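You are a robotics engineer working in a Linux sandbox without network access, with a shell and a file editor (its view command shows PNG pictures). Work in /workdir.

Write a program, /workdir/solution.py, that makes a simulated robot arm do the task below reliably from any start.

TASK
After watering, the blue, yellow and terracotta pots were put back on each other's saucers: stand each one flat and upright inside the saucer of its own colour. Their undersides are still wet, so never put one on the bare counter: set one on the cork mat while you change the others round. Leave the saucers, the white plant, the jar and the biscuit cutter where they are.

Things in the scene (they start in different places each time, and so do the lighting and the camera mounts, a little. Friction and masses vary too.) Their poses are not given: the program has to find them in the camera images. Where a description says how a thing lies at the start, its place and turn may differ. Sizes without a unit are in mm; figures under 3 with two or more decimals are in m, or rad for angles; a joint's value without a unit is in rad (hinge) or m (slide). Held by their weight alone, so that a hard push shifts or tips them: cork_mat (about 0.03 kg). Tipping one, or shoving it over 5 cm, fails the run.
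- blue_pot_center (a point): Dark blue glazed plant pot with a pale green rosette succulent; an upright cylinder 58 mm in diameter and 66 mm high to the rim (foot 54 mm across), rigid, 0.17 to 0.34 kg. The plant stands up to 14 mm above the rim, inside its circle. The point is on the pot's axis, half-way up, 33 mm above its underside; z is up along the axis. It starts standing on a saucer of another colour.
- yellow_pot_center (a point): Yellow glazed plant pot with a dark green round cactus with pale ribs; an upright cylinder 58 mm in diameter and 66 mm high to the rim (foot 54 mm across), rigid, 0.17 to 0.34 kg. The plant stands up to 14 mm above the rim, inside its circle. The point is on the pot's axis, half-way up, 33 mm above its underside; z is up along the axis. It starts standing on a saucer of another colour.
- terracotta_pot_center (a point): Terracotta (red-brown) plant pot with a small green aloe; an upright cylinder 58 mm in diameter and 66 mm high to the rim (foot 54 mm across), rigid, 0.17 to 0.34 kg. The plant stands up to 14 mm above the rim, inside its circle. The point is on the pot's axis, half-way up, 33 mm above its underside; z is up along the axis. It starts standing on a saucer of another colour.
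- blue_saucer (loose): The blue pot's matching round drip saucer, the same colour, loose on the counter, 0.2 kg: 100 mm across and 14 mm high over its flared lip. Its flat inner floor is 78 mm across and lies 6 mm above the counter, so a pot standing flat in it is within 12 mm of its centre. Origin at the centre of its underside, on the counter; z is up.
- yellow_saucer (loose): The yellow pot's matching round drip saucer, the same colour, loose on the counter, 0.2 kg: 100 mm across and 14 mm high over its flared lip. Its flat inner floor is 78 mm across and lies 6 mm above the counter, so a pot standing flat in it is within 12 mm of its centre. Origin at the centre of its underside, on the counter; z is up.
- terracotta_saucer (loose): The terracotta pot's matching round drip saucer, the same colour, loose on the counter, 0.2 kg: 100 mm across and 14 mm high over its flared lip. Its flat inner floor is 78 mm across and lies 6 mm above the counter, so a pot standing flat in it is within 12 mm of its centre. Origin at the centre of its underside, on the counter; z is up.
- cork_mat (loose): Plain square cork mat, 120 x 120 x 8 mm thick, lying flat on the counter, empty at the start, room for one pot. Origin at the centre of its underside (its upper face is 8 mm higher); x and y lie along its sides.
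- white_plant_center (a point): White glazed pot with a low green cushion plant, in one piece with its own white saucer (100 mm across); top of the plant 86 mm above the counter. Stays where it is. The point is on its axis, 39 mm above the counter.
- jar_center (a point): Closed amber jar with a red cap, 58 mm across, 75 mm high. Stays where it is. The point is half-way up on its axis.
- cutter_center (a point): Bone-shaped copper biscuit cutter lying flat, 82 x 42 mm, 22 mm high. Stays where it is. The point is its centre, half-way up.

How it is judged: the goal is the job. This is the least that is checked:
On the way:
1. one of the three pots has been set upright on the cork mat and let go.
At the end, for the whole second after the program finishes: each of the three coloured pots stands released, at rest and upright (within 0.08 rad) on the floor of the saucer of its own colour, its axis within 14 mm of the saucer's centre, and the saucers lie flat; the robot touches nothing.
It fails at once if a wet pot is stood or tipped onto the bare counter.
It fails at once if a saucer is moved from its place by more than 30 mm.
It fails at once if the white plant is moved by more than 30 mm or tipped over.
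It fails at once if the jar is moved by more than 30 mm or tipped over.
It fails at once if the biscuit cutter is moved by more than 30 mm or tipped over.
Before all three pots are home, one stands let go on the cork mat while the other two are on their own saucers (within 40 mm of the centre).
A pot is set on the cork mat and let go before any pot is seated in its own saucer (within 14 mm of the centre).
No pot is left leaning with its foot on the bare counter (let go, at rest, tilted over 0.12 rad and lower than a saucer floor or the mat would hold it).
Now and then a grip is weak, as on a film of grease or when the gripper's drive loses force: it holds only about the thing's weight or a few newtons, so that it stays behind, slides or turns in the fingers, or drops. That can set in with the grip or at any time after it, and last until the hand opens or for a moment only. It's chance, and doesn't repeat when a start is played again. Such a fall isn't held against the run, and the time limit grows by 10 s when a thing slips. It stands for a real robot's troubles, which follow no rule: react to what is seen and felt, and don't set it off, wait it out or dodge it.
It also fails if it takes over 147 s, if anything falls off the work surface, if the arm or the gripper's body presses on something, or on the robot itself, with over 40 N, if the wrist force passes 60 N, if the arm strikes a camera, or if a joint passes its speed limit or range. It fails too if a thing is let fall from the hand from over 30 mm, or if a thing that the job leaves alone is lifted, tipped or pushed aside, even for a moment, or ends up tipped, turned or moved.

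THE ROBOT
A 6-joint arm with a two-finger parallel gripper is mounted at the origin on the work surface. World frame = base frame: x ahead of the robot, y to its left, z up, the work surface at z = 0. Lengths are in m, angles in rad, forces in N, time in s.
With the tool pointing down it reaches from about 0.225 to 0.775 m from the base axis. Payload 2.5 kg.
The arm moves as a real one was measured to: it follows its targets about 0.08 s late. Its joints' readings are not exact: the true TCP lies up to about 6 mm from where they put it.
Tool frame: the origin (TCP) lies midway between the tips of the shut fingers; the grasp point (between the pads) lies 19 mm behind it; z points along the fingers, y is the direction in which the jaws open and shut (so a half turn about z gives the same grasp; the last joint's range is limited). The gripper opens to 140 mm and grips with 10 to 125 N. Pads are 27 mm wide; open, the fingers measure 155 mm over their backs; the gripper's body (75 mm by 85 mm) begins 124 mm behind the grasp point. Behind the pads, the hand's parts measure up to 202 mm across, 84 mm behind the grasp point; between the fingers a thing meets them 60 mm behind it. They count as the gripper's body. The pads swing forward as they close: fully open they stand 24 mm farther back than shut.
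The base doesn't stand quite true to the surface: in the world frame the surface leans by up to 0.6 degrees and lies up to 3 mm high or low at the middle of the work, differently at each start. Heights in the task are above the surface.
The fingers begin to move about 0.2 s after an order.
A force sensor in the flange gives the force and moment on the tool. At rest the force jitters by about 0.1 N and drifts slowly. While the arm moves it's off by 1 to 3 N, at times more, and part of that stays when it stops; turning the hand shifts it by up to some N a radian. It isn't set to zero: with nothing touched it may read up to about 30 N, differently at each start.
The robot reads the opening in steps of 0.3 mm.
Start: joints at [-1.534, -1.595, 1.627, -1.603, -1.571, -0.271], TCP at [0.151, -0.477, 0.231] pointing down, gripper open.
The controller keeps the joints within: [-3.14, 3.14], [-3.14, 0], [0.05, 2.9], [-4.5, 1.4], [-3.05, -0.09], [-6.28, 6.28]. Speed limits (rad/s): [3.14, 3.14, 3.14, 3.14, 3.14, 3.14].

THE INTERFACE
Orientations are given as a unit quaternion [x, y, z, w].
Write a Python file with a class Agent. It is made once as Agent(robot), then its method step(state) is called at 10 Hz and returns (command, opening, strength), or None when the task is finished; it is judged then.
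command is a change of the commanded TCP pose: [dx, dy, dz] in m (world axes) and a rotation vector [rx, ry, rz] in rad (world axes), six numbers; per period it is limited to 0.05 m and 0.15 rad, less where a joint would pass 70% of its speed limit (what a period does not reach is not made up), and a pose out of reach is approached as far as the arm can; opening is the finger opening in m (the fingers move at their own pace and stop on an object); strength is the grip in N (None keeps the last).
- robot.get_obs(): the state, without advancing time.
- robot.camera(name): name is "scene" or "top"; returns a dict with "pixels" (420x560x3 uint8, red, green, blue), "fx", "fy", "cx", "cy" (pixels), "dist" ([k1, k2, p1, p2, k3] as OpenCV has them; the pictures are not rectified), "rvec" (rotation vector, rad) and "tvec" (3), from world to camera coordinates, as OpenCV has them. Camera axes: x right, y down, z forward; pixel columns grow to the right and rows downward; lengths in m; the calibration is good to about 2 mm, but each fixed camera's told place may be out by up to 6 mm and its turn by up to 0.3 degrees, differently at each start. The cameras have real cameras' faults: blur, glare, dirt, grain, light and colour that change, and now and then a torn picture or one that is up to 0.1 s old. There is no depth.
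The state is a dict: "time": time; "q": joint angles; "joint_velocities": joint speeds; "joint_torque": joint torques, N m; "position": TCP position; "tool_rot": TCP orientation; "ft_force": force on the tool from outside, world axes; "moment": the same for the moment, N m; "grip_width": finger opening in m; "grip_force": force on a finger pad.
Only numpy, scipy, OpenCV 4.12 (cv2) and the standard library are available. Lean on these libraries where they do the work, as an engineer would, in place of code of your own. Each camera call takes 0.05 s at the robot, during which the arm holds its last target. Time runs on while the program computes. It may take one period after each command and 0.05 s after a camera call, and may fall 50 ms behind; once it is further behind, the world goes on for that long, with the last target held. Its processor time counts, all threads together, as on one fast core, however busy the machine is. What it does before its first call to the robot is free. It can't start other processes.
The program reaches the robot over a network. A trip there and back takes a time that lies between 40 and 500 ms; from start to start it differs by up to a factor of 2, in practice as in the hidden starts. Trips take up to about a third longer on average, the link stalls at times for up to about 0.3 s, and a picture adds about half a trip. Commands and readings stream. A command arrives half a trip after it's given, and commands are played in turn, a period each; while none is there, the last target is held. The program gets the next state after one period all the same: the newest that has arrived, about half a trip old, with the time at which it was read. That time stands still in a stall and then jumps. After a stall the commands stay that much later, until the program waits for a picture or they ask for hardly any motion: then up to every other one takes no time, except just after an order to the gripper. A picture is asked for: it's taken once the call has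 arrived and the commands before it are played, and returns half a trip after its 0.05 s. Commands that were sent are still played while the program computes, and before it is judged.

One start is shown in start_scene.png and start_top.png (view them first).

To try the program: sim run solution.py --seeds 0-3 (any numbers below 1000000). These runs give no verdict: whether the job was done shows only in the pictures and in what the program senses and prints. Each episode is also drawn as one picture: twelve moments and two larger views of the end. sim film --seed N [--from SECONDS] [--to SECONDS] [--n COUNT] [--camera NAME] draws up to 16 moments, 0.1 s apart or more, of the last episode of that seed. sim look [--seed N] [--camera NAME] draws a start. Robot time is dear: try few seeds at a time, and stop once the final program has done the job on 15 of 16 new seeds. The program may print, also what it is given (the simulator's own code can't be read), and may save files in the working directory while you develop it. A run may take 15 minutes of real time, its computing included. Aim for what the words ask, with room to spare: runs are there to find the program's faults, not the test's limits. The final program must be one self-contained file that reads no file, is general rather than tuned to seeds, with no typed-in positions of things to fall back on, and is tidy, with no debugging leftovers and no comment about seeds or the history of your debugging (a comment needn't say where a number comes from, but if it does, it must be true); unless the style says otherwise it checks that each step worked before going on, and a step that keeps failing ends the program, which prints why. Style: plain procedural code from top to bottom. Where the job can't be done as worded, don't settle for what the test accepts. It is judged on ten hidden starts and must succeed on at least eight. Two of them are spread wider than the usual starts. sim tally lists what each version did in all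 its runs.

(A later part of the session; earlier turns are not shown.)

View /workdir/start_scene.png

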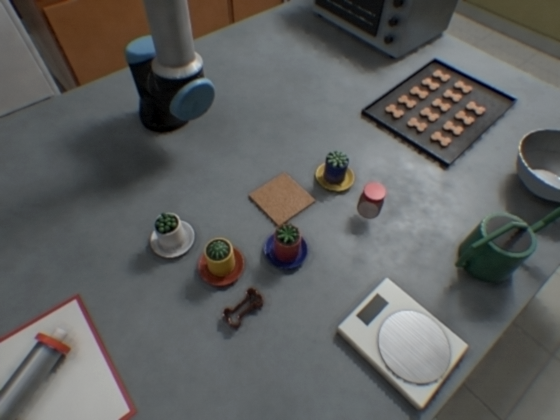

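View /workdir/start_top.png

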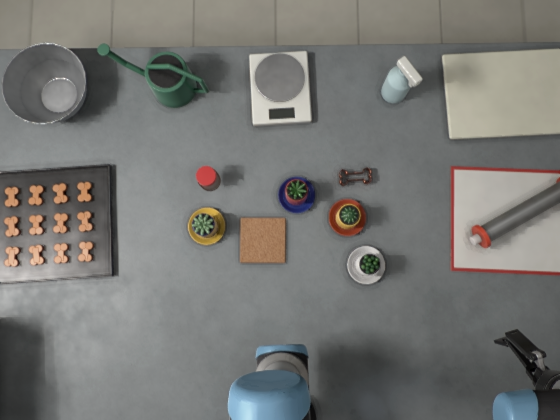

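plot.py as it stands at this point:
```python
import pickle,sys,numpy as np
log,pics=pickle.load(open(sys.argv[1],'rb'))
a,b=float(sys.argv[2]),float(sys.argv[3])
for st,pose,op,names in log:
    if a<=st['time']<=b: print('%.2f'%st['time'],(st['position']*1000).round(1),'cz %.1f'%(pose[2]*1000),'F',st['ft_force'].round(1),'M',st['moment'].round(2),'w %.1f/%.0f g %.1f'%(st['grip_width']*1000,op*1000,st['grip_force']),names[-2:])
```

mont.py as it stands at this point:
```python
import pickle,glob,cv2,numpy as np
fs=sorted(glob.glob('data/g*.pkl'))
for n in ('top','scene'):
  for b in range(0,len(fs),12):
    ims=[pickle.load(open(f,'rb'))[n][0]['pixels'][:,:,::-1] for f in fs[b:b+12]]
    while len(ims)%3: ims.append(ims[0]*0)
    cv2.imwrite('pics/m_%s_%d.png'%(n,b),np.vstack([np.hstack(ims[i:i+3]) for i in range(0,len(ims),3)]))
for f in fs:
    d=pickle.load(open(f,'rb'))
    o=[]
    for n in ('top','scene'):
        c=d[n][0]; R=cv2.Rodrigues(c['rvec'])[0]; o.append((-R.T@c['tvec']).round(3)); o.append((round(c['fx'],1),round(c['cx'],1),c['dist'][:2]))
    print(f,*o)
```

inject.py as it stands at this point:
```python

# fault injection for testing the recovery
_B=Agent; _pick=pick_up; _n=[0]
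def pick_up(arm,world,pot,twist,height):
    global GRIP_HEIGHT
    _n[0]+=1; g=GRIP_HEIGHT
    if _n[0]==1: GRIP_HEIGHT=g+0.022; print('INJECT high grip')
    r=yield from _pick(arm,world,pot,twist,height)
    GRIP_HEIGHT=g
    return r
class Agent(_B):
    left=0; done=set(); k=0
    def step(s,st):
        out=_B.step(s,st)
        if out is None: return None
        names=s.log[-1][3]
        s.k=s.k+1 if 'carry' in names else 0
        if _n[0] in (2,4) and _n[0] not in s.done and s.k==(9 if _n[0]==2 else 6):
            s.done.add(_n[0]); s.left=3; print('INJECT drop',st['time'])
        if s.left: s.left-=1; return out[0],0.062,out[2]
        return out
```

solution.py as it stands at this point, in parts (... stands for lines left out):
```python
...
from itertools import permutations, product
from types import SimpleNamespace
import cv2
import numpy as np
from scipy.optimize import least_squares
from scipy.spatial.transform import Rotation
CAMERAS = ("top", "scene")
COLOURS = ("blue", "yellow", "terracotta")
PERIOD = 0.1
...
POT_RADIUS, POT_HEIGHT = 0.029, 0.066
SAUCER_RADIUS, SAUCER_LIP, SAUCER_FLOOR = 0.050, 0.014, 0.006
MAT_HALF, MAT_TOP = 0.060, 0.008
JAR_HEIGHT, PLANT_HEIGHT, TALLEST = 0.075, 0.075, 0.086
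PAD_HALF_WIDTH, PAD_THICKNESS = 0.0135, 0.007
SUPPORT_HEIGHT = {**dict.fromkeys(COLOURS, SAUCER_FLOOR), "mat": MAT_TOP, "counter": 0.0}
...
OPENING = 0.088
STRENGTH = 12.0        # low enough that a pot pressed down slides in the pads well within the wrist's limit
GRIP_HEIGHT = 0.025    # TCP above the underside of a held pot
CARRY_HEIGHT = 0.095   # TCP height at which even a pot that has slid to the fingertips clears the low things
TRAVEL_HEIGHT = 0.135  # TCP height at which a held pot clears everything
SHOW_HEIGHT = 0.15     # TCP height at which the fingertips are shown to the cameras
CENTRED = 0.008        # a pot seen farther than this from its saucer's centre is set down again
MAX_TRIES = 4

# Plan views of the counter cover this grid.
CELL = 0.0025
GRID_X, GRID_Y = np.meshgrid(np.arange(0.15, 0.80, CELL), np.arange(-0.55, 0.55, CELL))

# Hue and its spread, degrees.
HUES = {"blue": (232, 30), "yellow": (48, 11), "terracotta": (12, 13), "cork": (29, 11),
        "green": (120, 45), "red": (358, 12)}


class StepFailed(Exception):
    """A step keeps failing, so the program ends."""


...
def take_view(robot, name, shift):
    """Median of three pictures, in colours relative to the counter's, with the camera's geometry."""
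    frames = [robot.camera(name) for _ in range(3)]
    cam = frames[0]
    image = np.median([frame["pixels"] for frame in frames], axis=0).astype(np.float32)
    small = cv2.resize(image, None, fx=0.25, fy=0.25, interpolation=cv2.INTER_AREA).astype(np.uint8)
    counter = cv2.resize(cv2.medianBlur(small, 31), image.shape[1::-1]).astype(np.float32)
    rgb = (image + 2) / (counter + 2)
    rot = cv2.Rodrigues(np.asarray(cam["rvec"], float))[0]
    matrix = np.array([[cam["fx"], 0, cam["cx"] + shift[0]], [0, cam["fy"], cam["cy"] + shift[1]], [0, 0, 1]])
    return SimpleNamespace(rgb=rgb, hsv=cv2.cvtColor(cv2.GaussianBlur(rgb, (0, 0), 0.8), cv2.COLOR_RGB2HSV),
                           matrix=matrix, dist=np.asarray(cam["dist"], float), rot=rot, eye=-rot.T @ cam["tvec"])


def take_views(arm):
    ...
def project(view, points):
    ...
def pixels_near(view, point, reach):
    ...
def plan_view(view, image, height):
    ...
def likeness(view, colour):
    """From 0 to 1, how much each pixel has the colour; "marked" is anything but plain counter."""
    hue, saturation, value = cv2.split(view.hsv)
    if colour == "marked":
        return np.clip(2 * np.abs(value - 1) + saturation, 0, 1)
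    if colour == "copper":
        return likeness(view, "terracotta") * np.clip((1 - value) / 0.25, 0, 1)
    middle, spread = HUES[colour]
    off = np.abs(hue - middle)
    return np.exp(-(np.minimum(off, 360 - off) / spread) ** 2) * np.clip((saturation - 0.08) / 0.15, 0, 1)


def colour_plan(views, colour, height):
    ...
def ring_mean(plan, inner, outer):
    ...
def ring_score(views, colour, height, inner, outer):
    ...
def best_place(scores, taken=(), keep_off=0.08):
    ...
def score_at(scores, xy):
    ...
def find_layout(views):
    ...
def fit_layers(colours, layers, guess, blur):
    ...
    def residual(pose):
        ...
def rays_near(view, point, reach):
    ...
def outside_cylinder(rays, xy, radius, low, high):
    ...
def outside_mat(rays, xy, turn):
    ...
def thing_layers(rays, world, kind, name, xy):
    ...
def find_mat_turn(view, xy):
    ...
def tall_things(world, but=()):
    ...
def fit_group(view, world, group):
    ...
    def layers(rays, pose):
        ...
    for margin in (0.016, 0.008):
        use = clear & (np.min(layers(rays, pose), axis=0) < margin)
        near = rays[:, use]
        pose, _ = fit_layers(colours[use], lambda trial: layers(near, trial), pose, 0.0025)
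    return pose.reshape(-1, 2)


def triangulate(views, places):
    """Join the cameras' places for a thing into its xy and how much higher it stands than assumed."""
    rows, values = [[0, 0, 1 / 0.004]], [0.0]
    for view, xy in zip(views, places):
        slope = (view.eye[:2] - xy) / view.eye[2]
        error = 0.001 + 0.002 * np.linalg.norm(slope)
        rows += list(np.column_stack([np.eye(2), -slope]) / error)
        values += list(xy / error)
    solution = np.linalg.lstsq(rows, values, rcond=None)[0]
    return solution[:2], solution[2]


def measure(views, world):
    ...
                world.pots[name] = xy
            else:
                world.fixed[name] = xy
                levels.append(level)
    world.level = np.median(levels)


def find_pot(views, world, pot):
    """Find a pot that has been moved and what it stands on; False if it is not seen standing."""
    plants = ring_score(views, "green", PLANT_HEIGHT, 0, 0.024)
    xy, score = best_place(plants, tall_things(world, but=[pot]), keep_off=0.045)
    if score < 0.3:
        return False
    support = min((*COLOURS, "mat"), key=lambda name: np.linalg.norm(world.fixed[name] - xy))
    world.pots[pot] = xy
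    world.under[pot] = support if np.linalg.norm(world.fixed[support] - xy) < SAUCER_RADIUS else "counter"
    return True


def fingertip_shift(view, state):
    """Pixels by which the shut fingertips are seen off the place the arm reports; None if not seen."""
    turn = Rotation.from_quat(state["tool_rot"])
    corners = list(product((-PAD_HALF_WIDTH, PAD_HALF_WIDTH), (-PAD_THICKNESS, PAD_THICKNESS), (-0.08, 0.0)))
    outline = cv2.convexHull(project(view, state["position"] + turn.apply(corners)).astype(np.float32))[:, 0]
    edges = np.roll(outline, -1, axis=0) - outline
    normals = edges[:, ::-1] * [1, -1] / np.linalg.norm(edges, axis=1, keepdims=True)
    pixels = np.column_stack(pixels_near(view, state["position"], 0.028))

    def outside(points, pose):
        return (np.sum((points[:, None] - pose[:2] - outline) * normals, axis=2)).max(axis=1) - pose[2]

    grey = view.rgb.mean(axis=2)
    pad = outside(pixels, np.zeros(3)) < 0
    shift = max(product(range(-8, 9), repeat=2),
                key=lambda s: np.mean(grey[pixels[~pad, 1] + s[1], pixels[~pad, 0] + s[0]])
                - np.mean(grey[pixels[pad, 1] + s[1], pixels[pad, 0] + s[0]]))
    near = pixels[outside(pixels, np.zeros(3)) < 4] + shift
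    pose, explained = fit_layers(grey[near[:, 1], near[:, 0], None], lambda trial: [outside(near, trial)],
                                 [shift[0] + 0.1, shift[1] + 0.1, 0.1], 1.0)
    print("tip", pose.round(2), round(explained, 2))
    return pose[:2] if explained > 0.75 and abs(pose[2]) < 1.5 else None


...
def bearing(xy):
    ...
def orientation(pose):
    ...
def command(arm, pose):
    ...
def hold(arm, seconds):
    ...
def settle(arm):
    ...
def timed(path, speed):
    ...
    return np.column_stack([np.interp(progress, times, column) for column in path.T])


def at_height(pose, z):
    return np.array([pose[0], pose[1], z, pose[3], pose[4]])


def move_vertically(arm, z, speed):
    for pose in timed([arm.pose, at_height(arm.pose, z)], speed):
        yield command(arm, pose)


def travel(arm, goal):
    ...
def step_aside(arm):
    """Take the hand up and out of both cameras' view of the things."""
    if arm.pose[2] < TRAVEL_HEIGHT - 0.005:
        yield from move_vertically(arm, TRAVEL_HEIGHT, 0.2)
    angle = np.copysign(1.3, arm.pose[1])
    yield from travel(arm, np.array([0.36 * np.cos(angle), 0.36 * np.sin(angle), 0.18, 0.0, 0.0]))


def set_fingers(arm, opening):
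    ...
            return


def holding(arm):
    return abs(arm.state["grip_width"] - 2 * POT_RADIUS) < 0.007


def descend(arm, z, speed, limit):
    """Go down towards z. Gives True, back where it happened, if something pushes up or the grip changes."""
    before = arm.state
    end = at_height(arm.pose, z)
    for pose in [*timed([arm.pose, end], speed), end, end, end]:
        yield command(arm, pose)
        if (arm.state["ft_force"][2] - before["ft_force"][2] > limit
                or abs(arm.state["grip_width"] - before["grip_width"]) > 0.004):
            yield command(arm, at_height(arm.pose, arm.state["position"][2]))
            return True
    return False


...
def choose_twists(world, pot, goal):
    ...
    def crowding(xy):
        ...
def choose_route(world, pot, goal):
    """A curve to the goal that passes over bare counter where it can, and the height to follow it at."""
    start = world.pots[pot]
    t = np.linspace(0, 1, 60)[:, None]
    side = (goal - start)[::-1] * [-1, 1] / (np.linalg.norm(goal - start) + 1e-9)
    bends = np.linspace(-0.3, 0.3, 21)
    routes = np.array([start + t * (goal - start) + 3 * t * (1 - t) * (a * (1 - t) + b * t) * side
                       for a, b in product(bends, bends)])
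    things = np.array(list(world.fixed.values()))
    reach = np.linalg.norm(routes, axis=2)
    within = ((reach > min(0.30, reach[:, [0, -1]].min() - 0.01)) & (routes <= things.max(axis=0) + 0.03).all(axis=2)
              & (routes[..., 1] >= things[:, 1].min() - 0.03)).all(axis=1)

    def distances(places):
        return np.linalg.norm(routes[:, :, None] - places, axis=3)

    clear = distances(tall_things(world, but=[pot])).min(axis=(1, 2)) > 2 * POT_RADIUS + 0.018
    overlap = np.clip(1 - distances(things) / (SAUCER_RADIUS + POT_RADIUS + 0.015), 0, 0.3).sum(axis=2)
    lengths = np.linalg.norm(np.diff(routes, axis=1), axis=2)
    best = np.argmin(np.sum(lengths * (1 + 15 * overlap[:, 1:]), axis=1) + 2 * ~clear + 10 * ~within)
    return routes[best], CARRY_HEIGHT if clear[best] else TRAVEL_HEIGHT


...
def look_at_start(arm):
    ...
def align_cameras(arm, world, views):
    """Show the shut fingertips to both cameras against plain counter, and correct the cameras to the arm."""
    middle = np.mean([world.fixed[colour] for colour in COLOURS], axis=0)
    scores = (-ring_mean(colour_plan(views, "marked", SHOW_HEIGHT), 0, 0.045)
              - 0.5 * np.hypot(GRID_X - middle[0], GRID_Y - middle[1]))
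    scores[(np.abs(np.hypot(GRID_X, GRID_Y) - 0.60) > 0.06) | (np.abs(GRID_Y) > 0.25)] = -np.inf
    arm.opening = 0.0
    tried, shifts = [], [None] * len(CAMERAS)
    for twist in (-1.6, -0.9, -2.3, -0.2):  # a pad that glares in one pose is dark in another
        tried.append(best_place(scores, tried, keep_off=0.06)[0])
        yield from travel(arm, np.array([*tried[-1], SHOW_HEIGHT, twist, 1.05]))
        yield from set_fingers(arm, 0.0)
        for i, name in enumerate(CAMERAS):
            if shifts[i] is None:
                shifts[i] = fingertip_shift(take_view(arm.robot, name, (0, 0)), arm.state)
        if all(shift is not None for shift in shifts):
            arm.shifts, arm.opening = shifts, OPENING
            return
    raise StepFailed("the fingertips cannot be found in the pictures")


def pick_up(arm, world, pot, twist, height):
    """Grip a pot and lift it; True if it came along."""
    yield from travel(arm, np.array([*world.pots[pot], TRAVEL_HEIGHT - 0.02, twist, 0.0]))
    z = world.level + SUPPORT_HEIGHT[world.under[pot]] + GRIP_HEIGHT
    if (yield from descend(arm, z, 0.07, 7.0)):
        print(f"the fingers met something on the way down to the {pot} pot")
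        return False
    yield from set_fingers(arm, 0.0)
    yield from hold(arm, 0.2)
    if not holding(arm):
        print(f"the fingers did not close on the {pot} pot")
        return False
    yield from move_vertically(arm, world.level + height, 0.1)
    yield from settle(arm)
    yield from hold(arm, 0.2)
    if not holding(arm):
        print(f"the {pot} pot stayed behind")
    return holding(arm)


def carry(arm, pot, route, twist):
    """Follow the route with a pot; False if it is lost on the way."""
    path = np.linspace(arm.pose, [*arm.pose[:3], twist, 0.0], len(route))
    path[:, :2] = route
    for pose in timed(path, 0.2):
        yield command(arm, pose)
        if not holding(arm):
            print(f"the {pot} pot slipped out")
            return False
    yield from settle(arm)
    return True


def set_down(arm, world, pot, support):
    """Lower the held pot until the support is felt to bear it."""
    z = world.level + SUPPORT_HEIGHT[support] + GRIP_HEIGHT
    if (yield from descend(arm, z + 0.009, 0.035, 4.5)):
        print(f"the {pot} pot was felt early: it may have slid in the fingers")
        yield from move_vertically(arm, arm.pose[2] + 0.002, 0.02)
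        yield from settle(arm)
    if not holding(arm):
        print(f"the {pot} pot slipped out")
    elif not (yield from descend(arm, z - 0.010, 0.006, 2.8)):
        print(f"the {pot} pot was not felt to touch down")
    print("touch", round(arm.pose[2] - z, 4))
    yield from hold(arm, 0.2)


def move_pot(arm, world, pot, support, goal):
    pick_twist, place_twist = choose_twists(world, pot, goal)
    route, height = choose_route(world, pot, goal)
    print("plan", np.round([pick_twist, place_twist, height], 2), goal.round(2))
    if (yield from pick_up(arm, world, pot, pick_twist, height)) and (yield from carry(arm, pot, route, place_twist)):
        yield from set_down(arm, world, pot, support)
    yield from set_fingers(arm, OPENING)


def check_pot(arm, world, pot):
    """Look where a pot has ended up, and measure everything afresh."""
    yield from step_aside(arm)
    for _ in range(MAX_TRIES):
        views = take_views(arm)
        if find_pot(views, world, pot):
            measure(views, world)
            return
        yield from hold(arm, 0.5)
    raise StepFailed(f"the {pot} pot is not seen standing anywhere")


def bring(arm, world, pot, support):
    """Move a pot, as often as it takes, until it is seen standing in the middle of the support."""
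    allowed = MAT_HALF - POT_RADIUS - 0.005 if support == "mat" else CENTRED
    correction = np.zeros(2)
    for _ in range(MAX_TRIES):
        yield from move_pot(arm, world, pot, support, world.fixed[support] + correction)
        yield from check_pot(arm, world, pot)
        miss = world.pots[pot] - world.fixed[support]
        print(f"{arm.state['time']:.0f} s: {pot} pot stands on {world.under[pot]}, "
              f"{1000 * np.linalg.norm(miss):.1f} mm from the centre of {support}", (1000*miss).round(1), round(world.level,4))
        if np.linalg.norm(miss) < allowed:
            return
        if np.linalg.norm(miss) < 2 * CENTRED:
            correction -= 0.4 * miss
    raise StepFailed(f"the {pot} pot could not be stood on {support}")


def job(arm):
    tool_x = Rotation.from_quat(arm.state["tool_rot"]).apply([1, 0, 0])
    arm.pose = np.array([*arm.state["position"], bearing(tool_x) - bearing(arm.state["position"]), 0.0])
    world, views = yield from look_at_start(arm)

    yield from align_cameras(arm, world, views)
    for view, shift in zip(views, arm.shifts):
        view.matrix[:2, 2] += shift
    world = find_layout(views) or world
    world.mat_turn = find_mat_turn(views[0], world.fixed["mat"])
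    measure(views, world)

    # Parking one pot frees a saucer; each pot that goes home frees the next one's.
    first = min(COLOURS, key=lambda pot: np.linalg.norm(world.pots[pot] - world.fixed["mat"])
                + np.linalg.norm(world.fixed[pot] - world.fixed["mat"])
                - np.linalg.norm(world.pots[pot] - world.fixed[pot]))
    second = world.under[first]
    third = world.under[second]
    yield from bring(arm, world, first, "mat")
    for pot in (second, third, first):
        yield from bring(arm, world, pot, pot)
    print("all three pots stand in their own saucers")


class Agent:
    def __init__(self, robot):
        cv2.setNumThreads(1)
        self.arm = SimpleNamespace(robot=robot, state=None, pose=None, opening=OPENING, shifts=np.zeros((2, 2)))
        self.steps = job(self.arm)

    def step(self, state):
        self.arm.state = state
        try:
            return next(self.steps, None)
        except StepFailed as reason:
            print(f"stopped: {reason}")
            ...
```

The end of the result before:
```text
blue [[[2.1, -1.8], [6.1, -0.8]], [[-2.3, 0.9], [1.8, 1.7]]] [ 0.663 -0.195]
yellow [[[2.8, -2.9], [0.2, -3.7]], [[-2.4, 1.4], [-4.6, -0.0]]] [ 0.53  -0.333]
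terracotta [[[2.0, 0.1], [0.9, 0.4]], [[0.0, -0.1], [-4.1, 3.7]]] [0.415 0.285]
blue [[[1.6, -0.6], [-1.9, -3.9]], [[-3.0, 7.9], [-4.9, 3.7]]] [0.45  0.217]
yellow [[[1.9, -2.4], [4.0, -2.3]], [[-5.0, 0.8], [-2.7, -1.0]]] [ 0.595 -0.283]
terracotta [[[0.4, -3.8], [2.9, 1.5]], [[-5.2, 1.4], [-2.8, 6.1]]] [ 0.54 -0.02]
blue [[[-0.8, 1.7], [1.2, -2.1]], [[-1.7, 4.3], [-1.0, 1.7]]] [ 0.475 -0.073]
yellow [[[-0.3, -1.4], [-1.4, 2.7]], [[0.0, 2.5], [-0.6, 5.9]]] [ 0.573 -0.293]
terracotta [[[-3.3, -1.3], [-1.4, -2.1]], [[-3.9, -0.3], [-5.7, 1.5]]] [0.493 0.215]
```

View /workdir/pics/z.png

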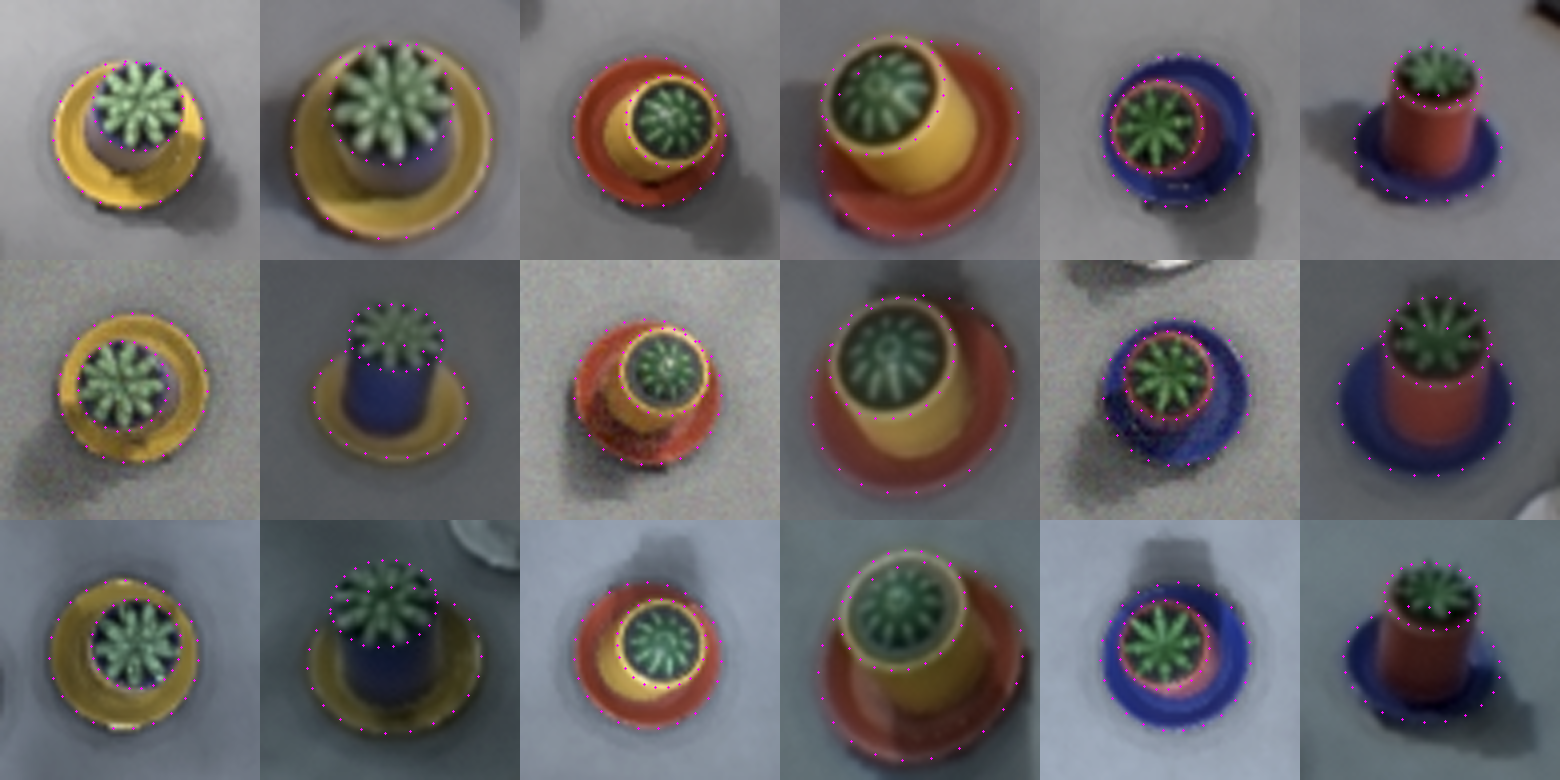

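```bash
cd /workdir; python3 - <<'E'
s=open('solution.py').read()
def rep(a,b):
    global s
    assert s.count(a)==1,a
    s=s.replace(a,b)
def between(a,b,new):
    global s
    i=s.index(a); j=s.index(b,i); s=s[:i]+new+s[j:]
rep('''    print("tip", pose.round(2), round(explained, 2))
    return pose[:2] if explained > 0.75 and abs(pose[2]) < 1.5 else None''','''    return pose[:2] if explained > 0.85 and abs(pose[2]) < 1.2 else None''')
rep("for twist in (-1.6, -0.9, -2.3, -0.2):","for twist in (-1.6, -0.9, -2.3) * 2:")
between("def triangulate","def find_pot",'''def in_picture(view, xy):
    u, v = project(view, np.append(xy, 0.03))[0]
    return 0 < u < view.rgb.shape[1] and 0 < v < view.rgb.shape[0]


def triangulate(views, places, rough):
    """Join the cameras' places for a thing into its xy and how much higher it stands than assumed.

    A fit that has strayed far from the rough place is left out.
    """
    rows, values = list(np.diag([1 / 0.02, 1 / 0.02, 1 / 0.004])), [*rough / 0.02, 0.0]
    for view, xy in zip(views, places):
        if np.linalg.norm(xy - rough) < 0.018:
            slope = (view.eye[:2] - xy) / view.eye[2]
            error = 0.001 + 0.002 * np.linalg.norm(slope)
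            rows += list(np.column_stack([np.eye(2), -slope]) / error)
            values += list(xy / error)
    solution = np.linalg.lstsq(rows, values, rcond=None)[0]
    return solution[:2], solution[2]


def measure(views, world):
    """Refine the places of the saucers, the mat and the pots, and the height of the counter."""
    levels = []
    for support in SUPPORT_HEIGHT:
        group = [("pot", pot, world.pots[pot]) for pot in COLOURS if world.under[pot] == support]
        if support != "counter":
            group.insert(0, ("support", support, world.fixed[support]))
        if not group:
            continue
        seeing = [view for view in views if in_picture(view, group[0][2])]
        fits = [fit_group(view, world, group) for view in seeing]
        for i, (kind, name, rough) in enumerate(group):
            xy, level = triangulate(seeing, [fit[i] for fit in fits], rough)
            if kind == "pot":
                world.pots[name] = xy
            else:
                world.fixed[name] = xy
                levels.append(level)
    world.level = np.median(levels)


''')
between("    things = np.array(list(world.fixed.values()))","    def distances",'''    things = np.array(list(world.fixed.values()))
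    reach = np.linalg.norm(routes, axis=2)
    ends = reach[0, [0, -1]]
    within = ((reach > min(0.30, ends.min() - 0.01)) & (reach < max(0.72, ends.max() + 0.01))
              & (routes[..., 1] > things[:, 1].min() - 0.03) & (routes[..., 1] < things[:, 1].max() + 0.03)).all(axis=1)

''')
between("def pick_up","def carry",'''def grip(arm, world, pot, twist):
    """Lower the open fingers round a pot and close them; True if they hold it."""
    yield from travel(arm, np.array([*world.pots[pot], TALLEST + 0.03, twist, 0.0]))
    if (yield from descend(arm, grip_level(world, world.under[pot]), 0.07, 7.0)):
        print(f"the fingers met something on the way down to the {pot} pot")
        return False
    yield from set_fingers(arm, 0.0)
    yield from hold(arm, 0.2)
    if not holding(arm):
        print(f"the fingers did not close on the {pot} pot")
    return holding(arm)


def lift(arm, world, pot, height, fussy):
    """Lift the gripped pot; True if it is fit to carry. If `fussy`, a pot that has slid is put back."""
    lift_off, width = arm.pose[2] + 0.005, arm.state["grip_width"]
    for pose in timed([arm.pose, at_height(arm.pose, world.level + height)], 0.1):
        yield command(arm, pose)
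        if arm.state["position"][2] < lift_off:
            width = arm.state["grip_width"]
    yield from settle(arm)
    yield from hold(arm, 0.2)
    if not holding(arm):
        print(f"the {pot} pot stayed behind")
        return False
    # The opening narrows a little when the pot hangs from the very ends of the pads.
    if fussy and width - arm.state["grip_width"] > 0.0005 and world.under[pot] != "counter":
        print(f"the {pot} pot slid in the fingers: putting it back to grip it afresh")
        yield from set_down(arm, world, pot, world.under[pot])
        return False
    return True


''')
rep("def descend(arm","""def grip_level(world, support):
    \"\"\"TCP height for a pot standing on the support.\"\"\"
    return world.level + SUPPORT_HEIGHT[support] + GRIP_HEIGHT


def descend(arm""")
rep("    z = world.level + SUPPORT_HEIGHT[support] + GRIP_HEIGHT\n","    z = grip_level(world, support)\n")
rep('''    print("touch", round(arm.pose[2] - z, 4))\n''','')
rep('''        print(f"the {pot} pot was felt early: it may have slid in the fingers")''','''        print(f"the {pot} pot touched down early")''')
between("def move_pot","def check_pot",'''def move_pot(arm, world, pot, support, goal, fussy):
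    """One try at moving a pot; it ends with the hand open, whatever happened."""
    pick_twist, place_twist = choose_twists(world, pot, goal)
    route, height = choose_route(world, pot, goal)
    if ((yield from grip(arm, world, pot, pick_twist))
            and (yield from lift(arm, world, pot, height, fussy))
            and (yield from carry(arm, pot, route, place_twist))):
        yield from set_down(arm, world, pot, support)
    yield from set_fingers(arm, OPENING)
    if arm.state["grip_width"] < OPENING - 0.01:
        raise StepFailed("the fingers do not open")


''')
between("def bring(","class Agent",'''def bring(arm, world, pot, support):
    """Move a pot, several times if need be, until it is seen standing in the middle of the support."""
    allowed = MAT_HALF - POT_RADIUS - 0.005 if support == "mat" else CENTRED
    correction = np.zeros(2)
    for attempt in range(MAX_TRIES):
        yield from move_pot(arm, world, pot, support, world.fixed[support] + correction, fussy=attempt < 2)
        yield from check_pot(arm, world, pot)
        miss = world.pots[pot] - world.fixed[support]
        distance = np.linalg.norm(miss)
        print(f"{pot} pot stands on: {world.under[pot]}, {1000 * distance:.1f} mm from its goal")
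        if distance < allowed:
            return
        if distance < 2 * CENTRED:
            correction -= 0.4 * miss
    raise StepFailed(f"the {pot} pot could not be stood in its place")


def job(arm):
    position, tool_x = arm.state["position"], Rotation.from_quat(arm.state["tool_rot"]).apply([1, 0, 0])
    arm.pose = np.array([*position, bearing(tool_x) - bearing(position), 0.0])

    # Find the things, correct the cameras to the arm, then measure the things in the same pictures.
    world, views = yield from look_at_start(arm)
    yield from align_cameras(arm, world, views)
    for view, shift in zip(views, arm.shifts):
        view.matrix[:2, 2] += shift
    world = find_layout(views) or world
    world.mat_turn = find_mat_turn(views[0], world.fixed["mat"])
    measure(views, world)

    # Park the pot for which the mat is the least detour. That frees a saucer, and so does each pot that goes home.
    mat = world.fixed["mat"]
    first = min(COLOURS, key=lambda pot: np.linalg.norm(world.pots[pot] - mat) + np.linalg.norm(world.fixed[pot] - mat)
                - np.linalg.norm(world.pots[pot] - world.fixed[pot]))
    second = world.under[first]
    third = world.under[second]
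    yield from bring(arm, world, first, "mat")
    for pot in (second, third, first):
        yield from bring(arm, world, pot, pot)

    # The last look measured all three: see that the earlier ones are still in place.
    for pot in (second, third):
        if np.linalg.norm(world.pots[pot] - world.fixed[pot]) > CENTRED + 0.002:
            yield from bring(arm, world, pot, pot)
    print("all three pots stand in their own saucers")


''')
open('solution.py','w').write(s)
E
cat > chk.py <<'E'
import pickle,glob,numpy as np,solution as S,cv2,itertools
from types import SimpleNamespace as N
cv2.setNumThreads(1)
for f in sorted(glob.glob('data/run_*.pkl')):
    log,_=pickle.load(open(f,'rb')); o=[]
    for k,g in itertools.groupby(enumerate(log),key=lambda l:('pick_up' in l[1][3] and 'move_vertically' in l[1][3])):
        if k:
            g=list(g); z=log[g[0][0]-1][1][2]+.005; w=[l[0]['grip_width'] for i,l in g if l[0]['position'][2]<z][-1]; o.append('%.1f'%(1000*(w-log[g[-1][0]+6][0]['grip_width'])))
    print(f[-14:],o)
rng=np.random.default_rng(0)
for name,tf in (('as is',lambda p:p),('dark noisy',lambda p:p*.45+rng.normal(0,5,p.shape)),('bright',lambda p:p*1.35+10),('warm',lambda p:p*[1.2,1,.78]),('cool',lambda p:p*[.8,1,1.2])):
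    P=[];E=[];bad=0
    for f in sorted(glob.glob('data/g*.pkl')):
        d=pickle.load(open(f,'rb'))
        def go(tf):
            L={k:[dict(c,pixels=np.clip(tf(c['pixels'].astype(float)),0,255).astype('uint8')) for c in d[k]] for k in S.CAMERAS}
            v=S.take_views(N(robot=N(camera=lambda n:L[n].pop()),shifts=np.zeros((2,2)))); w=S.find_layout(v)
            if w: w.mat_turn=S.find_mat_turn(v[0],w.fixed['mat']); S.measure(v,w)
            return v,w
        v,w=go(tf)
        if name=='as is': globals().setdefault('REF',{})[f]=w
        if not w or w.under!=REF[f].under: bad+=1; continue
        pl=S.ring_score(v,'green',S.PLANT_HEIGHT,0,.024); P.append([S.score_at(pl,w.pots[c]) for c in S.COLOURS])
        E.append([np.linalg.norm(w.fixed[k]-REF[f].fixed[k]) for k in w.fixed]+[np.linalg.norm(w.pots[k]-REF[f].pots[k]) for k in w.pots])
    print(name,'bad',bad,'plant min',np.min(P,0).round(2),'max change mm',(1000*np.max(E,0)).round(1))
E
OMP_NUM_THREADS=1 OPENBLAS_NUM_THREADS=1 python3 chk.py
```

```text
17053_8758.pkl ['0.0', '0.0', '0.0', '0.0']
9217222_29.pkl ['0.0', '0.0', '0.0', '0.0']
7222_45636.pkl ['0.0', '0.0', '0.0', '0.0']
7223_57418.pkl ['0.0', '0.0', '0.0', '0.0']
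17223_9520.pkl ['0.0', '0.6', '0.0', '0.0']
7338_44742.pkl ['0.0', '0.0', '0.0', '0.0']
7347_10204.pkl ['0.0', '0.0', '0.0', '0.0']
7701_26513.pkl []
7701_61837.pkl []
7716_37637.pkl ['0.0', '0.0']
7716_63558.pkl ['0.0', '0.0']
7873_27271.pkl ['0.0', '0.0', '0.0', '0.0']
17873_5101.pkl ['0.0', '57.0', '0.0', '0.0', '0.0']
7874_40574.pkl ['0.0', '0.8', '0.0', '0.0']
7874_55543.pkl ['0.0', '0.0', '0.0', '0.8']
17997_9204.pkl ['0.0', '0.0', '0.0', '0.0']
8019_62200.pkl ['0.0', '0.0', '0.0', '0.0']
8022_46845.pkl ['0.0', '0.0', '0.0', '0.0']
8044_25058.pkl ['0.0', '0.0', '0.0', '0.0']
as is bad 0 plant min [0.24 0.25 0.39] max change mm [0. 0. 0. 0. 0. 0. 0. 0. 0. 0.]
dark noisy bad 0 plant min [0.22 0.24 0.35] max change mm [ 0.4  0.2  0.2  0.2  2.5  2.5 15.8  0.3  0.3  0.3]
bright bad 0 plant min [0.19 0.13 0.41] max change mm [ 0.8  2.3  2.4 13.6  3.5  9.  12.7  3.5  2.6  0.2]
warm bad 0 plant min [0.24 0.17 0.38] max change mm [0.3 0.2 1.3 0.6 2.5 2.5 2.5 0.2 0.6 0.1]
cool bad 0 plant min [0.24 0.18 0.36] max change mm [0.3 0.4 0.2 0.3 2.5 7.9 2.5 0.2 0.5 0.1]
```

```bash
cd /workdir; cat > chk2.py <<'E'
import pickle,glob,numpy as np,solution as S,cv2
from types import SimpleNamespace as N
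def views(p):
    it=iter(p); return S.take_views(N(robot=N(camera=lambda n:next(it)),shifts=np.zeros((2,2))))
def green(view,mode):
    r,g,b=cv2.split(cv2.GaussianBlur(view.rgb,(0,0),0.8))
    return np.clip(((g-np.maximum(r,b))/(g+0.1)-0.02)/0.10,0,1)
old=S.likeness
for mode in (0,1):
  if mode: S.likeness=lambda v,c: green(v,mode) if c=='green' else old(v,c)
  P=[];B=[]
  for f in sorted(glob.glob('data/g*.pkl')):
    d=pickle.load(open(f,'rb')); v=views(d['top']+d['scene']); w=S.find_layout(v); S.measure(v,setattr(w,'mat_turn',0) or w)
    pl=S.ring_score(v,'green',S.PLANT_HEIGHT,0,.024); p=[]
    for c in S.COLOURS:
        xy,sc=S.best_place(pl,S.tall_things(w,[c]),0.045); p+= [sc,1000*np.linalg.norm(xy-w.pots[c])]
    P.append(p); B.append(S.best_place(pl,S.tall_things(w),0.045)[1])
  print(mode,'min',np.min(P,0)[::2].round(2),'med',np.median(P,0)[::2].round(2),'worst offset',np.max(P,0)[1::2].round(1),'background',max(B))
  for f in ('data/run_1799217716_63558.pkl','data/run_1799217716_37637.pkl'):
    _,pics=pickle.load(open(f,'rb')); v=views([p[2] for p in pics[-6:]]); pl=S.ring_score(v,'green',S.PLANT_HEIGHT,0,.024); t=[]
    for i in range(4): xy,sc=S.best_place(pl,t,0.045); t.append(xy); print(round(sc,2),end=' ')
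    print()
E
OMP_NUM_THREADS=1 OPENBLAS_NUM_THREADS=1 python3 chk2.py
```

```text
0 min [0.27 0.26 0.39] med [0.6  0.54 0.61] worst offset [6.6 6.3 4. ] background 0.06733652
0.77 0.63 0.62 0.09 
0.76 0.63 0.52 0.09 
1 min [0.51 0.42 0.47] med [0.87 0.63 0.69] worst offset [6.3 4.5 6.3] background 0.13218337
0.83 0.79 0.71 0.1 
0.87 0.74 0.62 0.14
```

```bash
cd /workdir; python3 - <<'E'
s=open('solution.py').read()
def rep(a,b):
    global s
    assert s.count(a)==1,a
    s=s.replace(a,b)
rep('''HUES = {"blue": (232, 30), "yellow": (48, 11), "terracotta": (12, 13), "cork": (29, 11),
        "green": (120, 45), "red": (358, 12)}''','''HUES = {"blue": (232, 30), "yellow": (48, 11), "terracotta": (12, 13), "cork": (29, 11), "red": (358, 12)}''')
rep('''    return SimpleNamespace(rgb=rgb, hsv=cv2.cvtColor(cv2.GaussianBlur(rgb, (0, 0), 0.8), cv2.COLOR_RGB2HSV),
''','''    smooth = cv2.GaussianBlur(rgb, (0, 0), 0.8)
    return SimpleNamespace(rgb=rgb, smooth=smooth, hsv=cv2.cvtColor(smooth, cv2.COLOR_RGB2HSV),
''')
rep('''    hue, saturation, value = cv2.split(view.hsv)
''','''    if colour == "green":
        red, green, blue = cv2.split(view.smooth)
        return np.clip(((green - np.maximum(red, blue)) / (green + 0.1) - 0.02) / 0.1, 0, 1)
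    hue, saturation, value = cv2.split(view.hsv)
''')
rep("    if score < 0.3:\n","    if score < 0.25:\n")
open('solution.py','w').write(s)
E
OMP_NUM_THREADS=1 OPENBLAS_NUM_THREADS=1 python3 chk.py | tail -5
cat > inject.py <<'E'

# fault injection for testing the recovery: let go once, far from everything
_B=Agent; _W=[]; _m=measure
def measure(v,w): _W[:]=[w]; _m(v,w)
class Agent(_B):
    left=0; done=False
    def step(s,st):
        out=_B.step(s,st)
        if out is None: return None
        if not s.done and 'carry' in s.log[-1][3]:
            p=s.arm.pose[:2]+2.5*out[0][:2]
            if min(np.linalg.norm(x-p) for x in _W[0].fixed.values())>0.105:
                s.done=True; s.left=3; print('INJECT drop',st['time'])
        if s.left: s.left-=1; return out[0],0.061,out[2]
        return out
E
cat solution.py wrap.py inject.py > devi.py; sim run devi.py --seeds 16-17
```

```text
as is bad 0 plant min [0.45 0.42 0.47] max change mm [0. 0. 0. 0. 0. 0. 0. 0. 0. 0.]
dark noisy bad 0 plant min [0.45 0.38 0.46] max change mm [ 0.4  0.2  0.2  0.2  2.5  2.5 15.8  0.3  0.3  0.3]
bright bad 0 plant min [0.43 0.25 0.51] max change mm [ 0.8  2.2  2.4 13.6  2.5  9.  12.7  3.5  2.6  0.2]
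warm bad 0 plant min [0.45 0.24 0.48] max change mm [0.3 0.2 1.3 0.6 2.5 2.5 2.5 0.2 0.6 0.1]
cool bad 0 plant min [0.45 0.21 0.43] max change mm [0.3 0.4 0.2 0.3 2.5 7.9 2.5 0.2 0.3 0.1]
seed 16: ran (22.13 s, 0.94 s of it while the program computed)
  peaks (forces smoothed over 0.04 s; joint_speed as a share of its limit): {'wrist_N': 5.1, 'joint_speed': 0.42}
  printed:
    /workdir/data/run_1799218840_34866.pkl
    INJECT drop 12.2333
    the terracotta pot slipped out
    stopped: the terracotta pot is not seen standing anywhere
seed 17: ran (23.19 s, 1.24 s of it while the program computed)
  peaks (forces smoothed over 0.04 s; joint_speed as a share of its limit): {'wrist_N': 4.71, 'joint_speed': 0.42}
  printed:
    /workdir/data/run_1799218840_11615.pkl
    INJECT drop 12.7667
    the yellow pot slipped out
    stopped: the yellow pot is not seen standing anywhere
seed 16 drawn, picture: /workdir/pics/film_42_16.png
seed 17 drawn, picture: /workdir/pics/film_42_17.png
2 run
```

```bash
cd /workdir; sim film --seed 16 --from 12.4 --to 13.5 --n 12; python3 - <<'E'
import pickle,cv2,numpy as np
r=[]
for f in ('data/run_1799218840_34866.pkl','data/run_1799218840_11615.pkl'):
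    log,pics=pickle.load(open(f,'rb'))
    r.append(np.hstack([pics[i][2]['pixels'][:,:,::-1] for i in (-24,-4,-1)]))
cv2.imwrite('pics/z.png',np.vstack(r))
E
ls pics | grep part
```

View /workdir/pics/z.png

```text
picture: /workdir/pics/part_1_16.png
part_0_2.png
part_1_16.png
```

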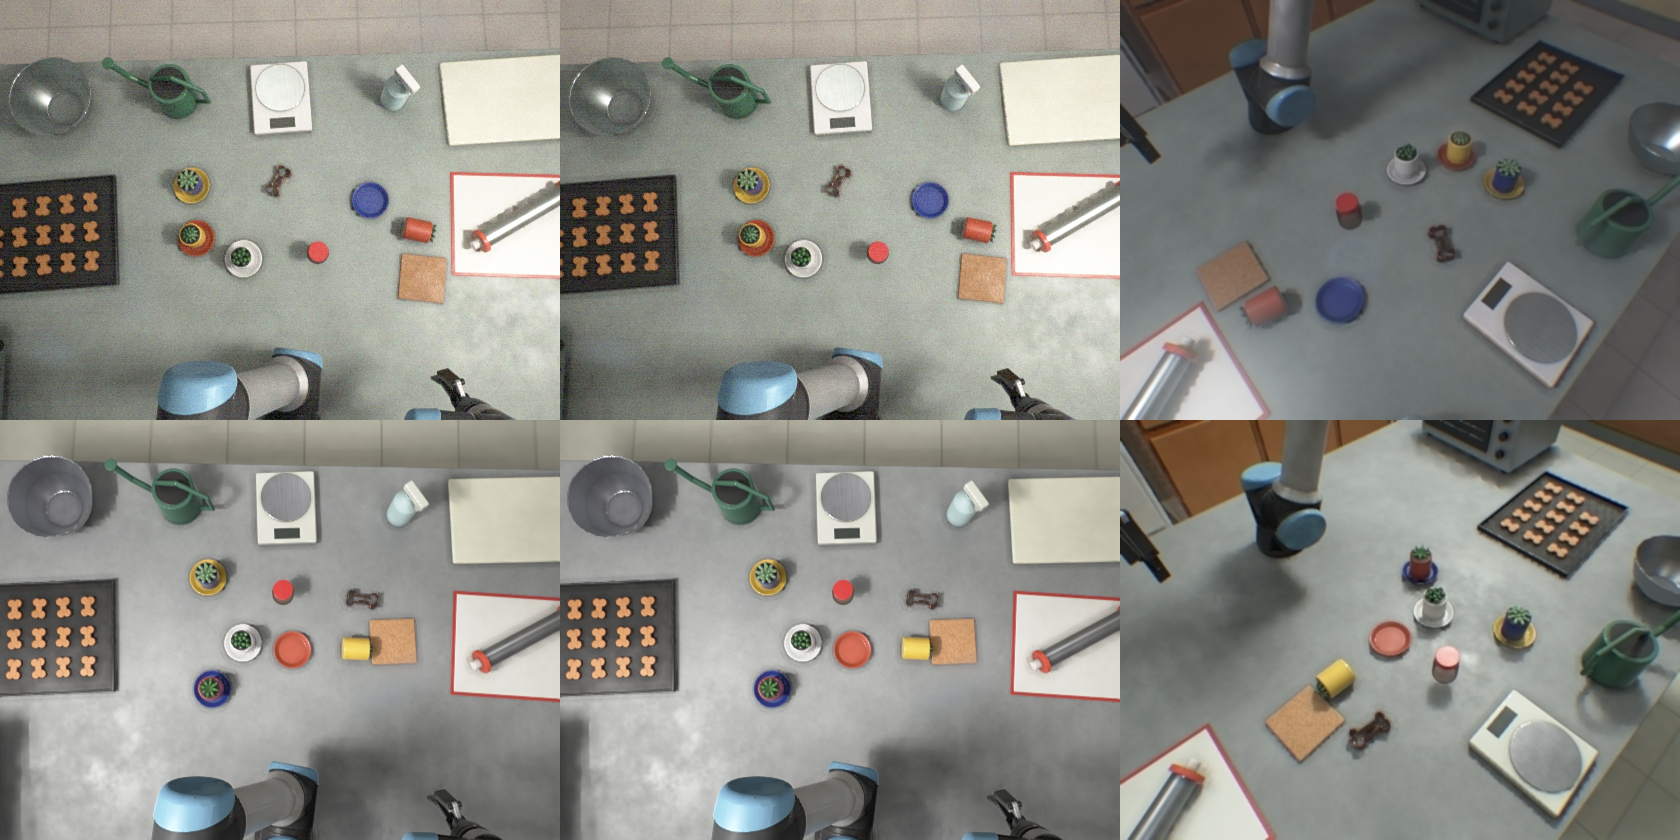

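View /workdir/pics/part_1_16.png

```bash
cd /workdir; python3 plot.py data/run_1799218840_34866.pkl 12.2 13.4 | cut -c1-140;  python3 plot.py data/run_1799218840_11615.pkl 12.8 13.9 | cut -c1-140
```

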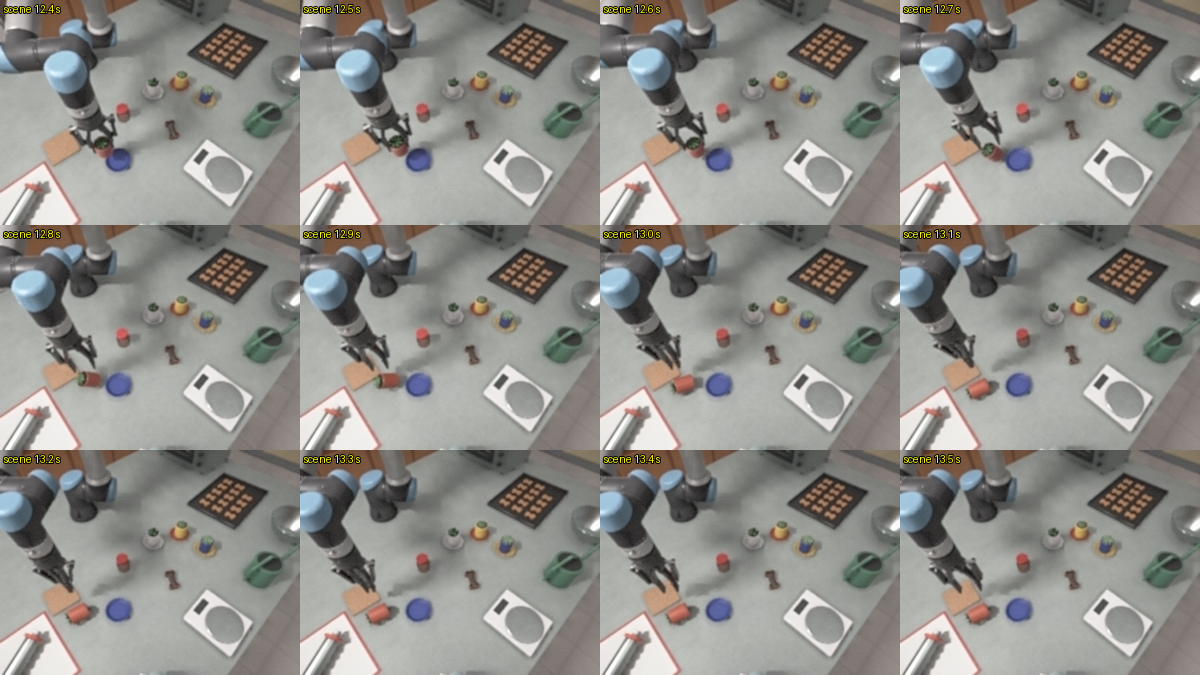

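```text
12.23 [ 565.2 -235.    98.7] cz 99.1 F [11.9 -1.3  8. ] M [-0.16 -0.33  0.19] w 57.3/0 g 12.5 ['move_pot', 'carry']
12.33 [ 553.6 -241.9   98.7] cz 99.1 F [12.4 -1.7  9. ] M [-0.15 -0.3   0.18] w 57.3/0 g 12.5 ['move_pot', 'carry']
12.42 [ 541.4 -249.1   98.7] cz 99.1 F [11.3 -1.5  6.6] M [-0.13 -0.29  0.16] w 57.3/0 g 12.5 ['move_pot', 'carry']
12.53 [ 524.2 -259.4   98.8] cz 99.1 F [12.  -3.5  7.6] M [-0.15 -0.24  0.15] w 57.3/0 g 12.5 ['move_pot', 'carry']
12.59 [ 513.7 -265.8   99. ] cz 99.1 F [10.7 -2.3 10.4] M [-0.15 -0.21  0.14] w 60.9/0 g 0.0 ['move_pot', 'carry']
12.73 [ 491.1 -279.3   99.1] cz 99.1 F [12.6 -3.   9.7] M [-0.17 -0.23  0.16] w 60.9/0 g 0.0 ['move_pot', 'carry']
12.82 [ 476.5 -288.    99.1] cz 99.1 F [11.8 -1.8 10. ] M [-0.15 -0.21  0.14] w 60.9/0 g 0.0 ['move_pot', 'carry']
12.93 [ 459.2 -298.2   99.1] cz 99.1 F [11.7 -0.2  9.8] M [-0.15 -0.22  0.13] w 38.6/88 g 0.0 ['move_pot', 'set_fingers']
13.03 [ 444.5 -306.9   99.1] cz 99.1 F [ 9.9 -3.4  9.8] M [-0.15 -0.22  0.13] w 15.8/88 g 0.0 ['move_pot', 'set_fingers']
13.13 [ 432.3 -314.2   99.2] cz 99.1 F [ 9.8 -2.7 10.6] M [-0.23 -0.    0.11] w 0.0/88 g 0.0 ['move_pot', 'set_fingers']
13.23 [ 431.1 -314.8   99.1] cz 99.1 F [11.8 -1.9 11.3] M [-0.15 -0.18  0.13] w 0.0/88 g 0.0 ['move_pot', 'set_fingers']
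13.33 [ 431.1 -314.7   99.1] cz 99.1 F [11.6 -2.1 11.1] M [-0.13 -0.19  0.12] w 22.2/88 g 0.0 ['move_pot', 'set_fingers']
12.88 [487.9 -36.5  98.8] cz 98.9 F [21.2  2.  -9.9] M [0.39 0.87 0.77] w 57.3/0 g 12.3 ['move_pot', 'carry']
12.97 [489.8 -54.   98.8] cz 98.9 F [20.4  1.7 -9.5] M [0.29 0.85 0.78] w 57.3/0 g 12.3 ['move_pot', 'carry']
13.07 [491.5 -71.4  98.8] cz 98.9 F [21.   0.6 -8. ] M [0.28 0.82 0.77] w 57.3/0 g 12.3 ['move_pot', 'carry']
13.18 [493.7 -92.2  98.9] cz 98.9 F [21.6  1.5 -6.9] M [0.26 0.81 0.79] w 60.9/0 g 0.0 ['move_pot', 'carry']
13.28 [ 495.6 -111.3   98.9] cz 98.9 F [21.1  1.2 -6.4] M [0.26 0.81 0.8 ] w 60.9/0 g 0.0 ['move_pot', 'carry']
13.38 [ 497.6 -130.5   99. ] cz 98.9 F [20.   1.5 -9.4] M [0.23 0.78 0.78] w 60.9/0 g 0.0 ['move_pot', 'carry']
13.47 [ 499.3 -148.    99. ] cz 98.9 F [20.9  0.9 -6. ] M [0.21 0.77 0.77] w 42.8/88 g 0.0 ['move_pot', 'set_fingers']
13.57 [ 501.4 -168.7   99. ] cz 98.9 F [20.5  1.2 -6.6] M [0.22 0.75 0.76] w 15.8/88 g 0.0 ['move_pot', 'set_fingers']
13.67 [ 502.7 -182.7   98.9] cz 98.9 F [21.2 -0.2 -7.3] M [-0.13  0.72  0.76] w 0.3/88 g 0.0 ['move_pot', 'set_fingers']
13.77 [ 502.8 -184.9   98.8] cz 98.9 F [20.6  2.1 -7.6] M [0.19 0.73 0.74] w 0.0/88 g 0.0 ['move_pot', 'set_fingers']
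13.88 [ 502.9 -184.8   98.9] cz 98.9 F [20.6  1.9 -7.6] M [0.22 0.72 0.74] w 20.3/88 g 0.0 ['move_pot', 'set_fingers']
```

```bash
cd /workdir; python3 - <<'E'
s=open('solution.py').read()
s=s.replace("    for pose in timed(path, 0.2):\n        yield command(arm, pose)\n        if not holding","    for pose in timed(path, CARRY_SPEED):\n        yield command(arm, pose)\n        if not holding")
s=s.replace("CENTRED =","CARRY_SPEED = 0.2\nCENTRED =")
open('solution.py','w').write(s)
E
cat > inject.py <<'E'

# fault injection for testing the recovery: let go once per move, far from everything, at rising speeds
_B=Agent; _W=[]; _m=measure; _b=bring; _armed=[0]; _speeds=[0.07,0.10,0.10,0.13]
def measure(v,w): _W[:]=[w]; _m(v,w)
def bring(*a):
    global CARRY_SPEED
    if _speeds: CARRY_SPEED=_speeds.pop(0); _armed[0]=1
    yield from _b(*a)
class Agent(_B):
    left=0
    def step(s,st):
        global CARRY_SPEED
        out=_B.step(s,st)
        if out is None: return None
        if _armed[0] and 'carry' in s.log[-1][3]:
            p=s.arm.pose[:2]+2.5*out[0][:2]
            if min(np.linalg.norm(x-p) for x in _W[0].fixed.values())>0.095:
                _armed[0]=0; s.left=3; print('INJECT drop',st['time'],CARRY_SPEED); CARRY_SPEED=0.2
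        if s.left: s.left-=1; return out[0],0.061,out[2]
        return out
E
cat solution.py wrap.py inject.py > devi.py; sim run devi.py --seeds 16-17
```

```text
seed 16: ran (52.18 s, 1.93 s of it while the program computed)
  peaks (forces smoothed over 0.04 s; joint_speed as a share of its limit): {'wrist_N': 18.75, 'joint_speed': 0.42}
  printed:
    /workdir/data/run_1799218950_43494.pkl
    INJECT drop 13.2083 0.07
    the terracotta pot slipped out
    terracotta pot stands on: counter, 159.7 mm from its goal
    terracotta pot stands on: mat, 3.5 mm from its goal
    INJECT drop 41.8583 0.1
    the blue pot slipped out
    stopped: the blue pot is not seen standing anywhere
seed 17: ran (75.38 s, 2.46 s of it while the program computed)
  peaks (forces smoothed over 0.04 s; joint_speed as a share of its limit): {'wrist_N': 13.54, 'joint_speed': 0.42}
  printed:
    /workdir/data/run_1799218950_36938.pkl
    the yellow pot stayed behind
    yellow pot stands on: terracotta, 259.0 mm from its goal
    the yellow pot stayed behind
    yellow pot stands on: terracotta, 262.7 mm from its goal
    INJECT drop 35.25 0.07
    the yellow pot slipped out
    yellow pot stands on: counter, 172.1 mm from its goal
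    yellow pot stands on: mat, 2.3 mm from its goal
    INJECT drop 64.8917 0.1
    the terracotta pot slipped out
    stopped: the terracotta pot is not seen standing anywhere
seed 16 drawn, picture: /workdir/pics/film_44_16.png
seed 17 drawn, picture: /workdir/pics/film_44_17.png
2 run
```

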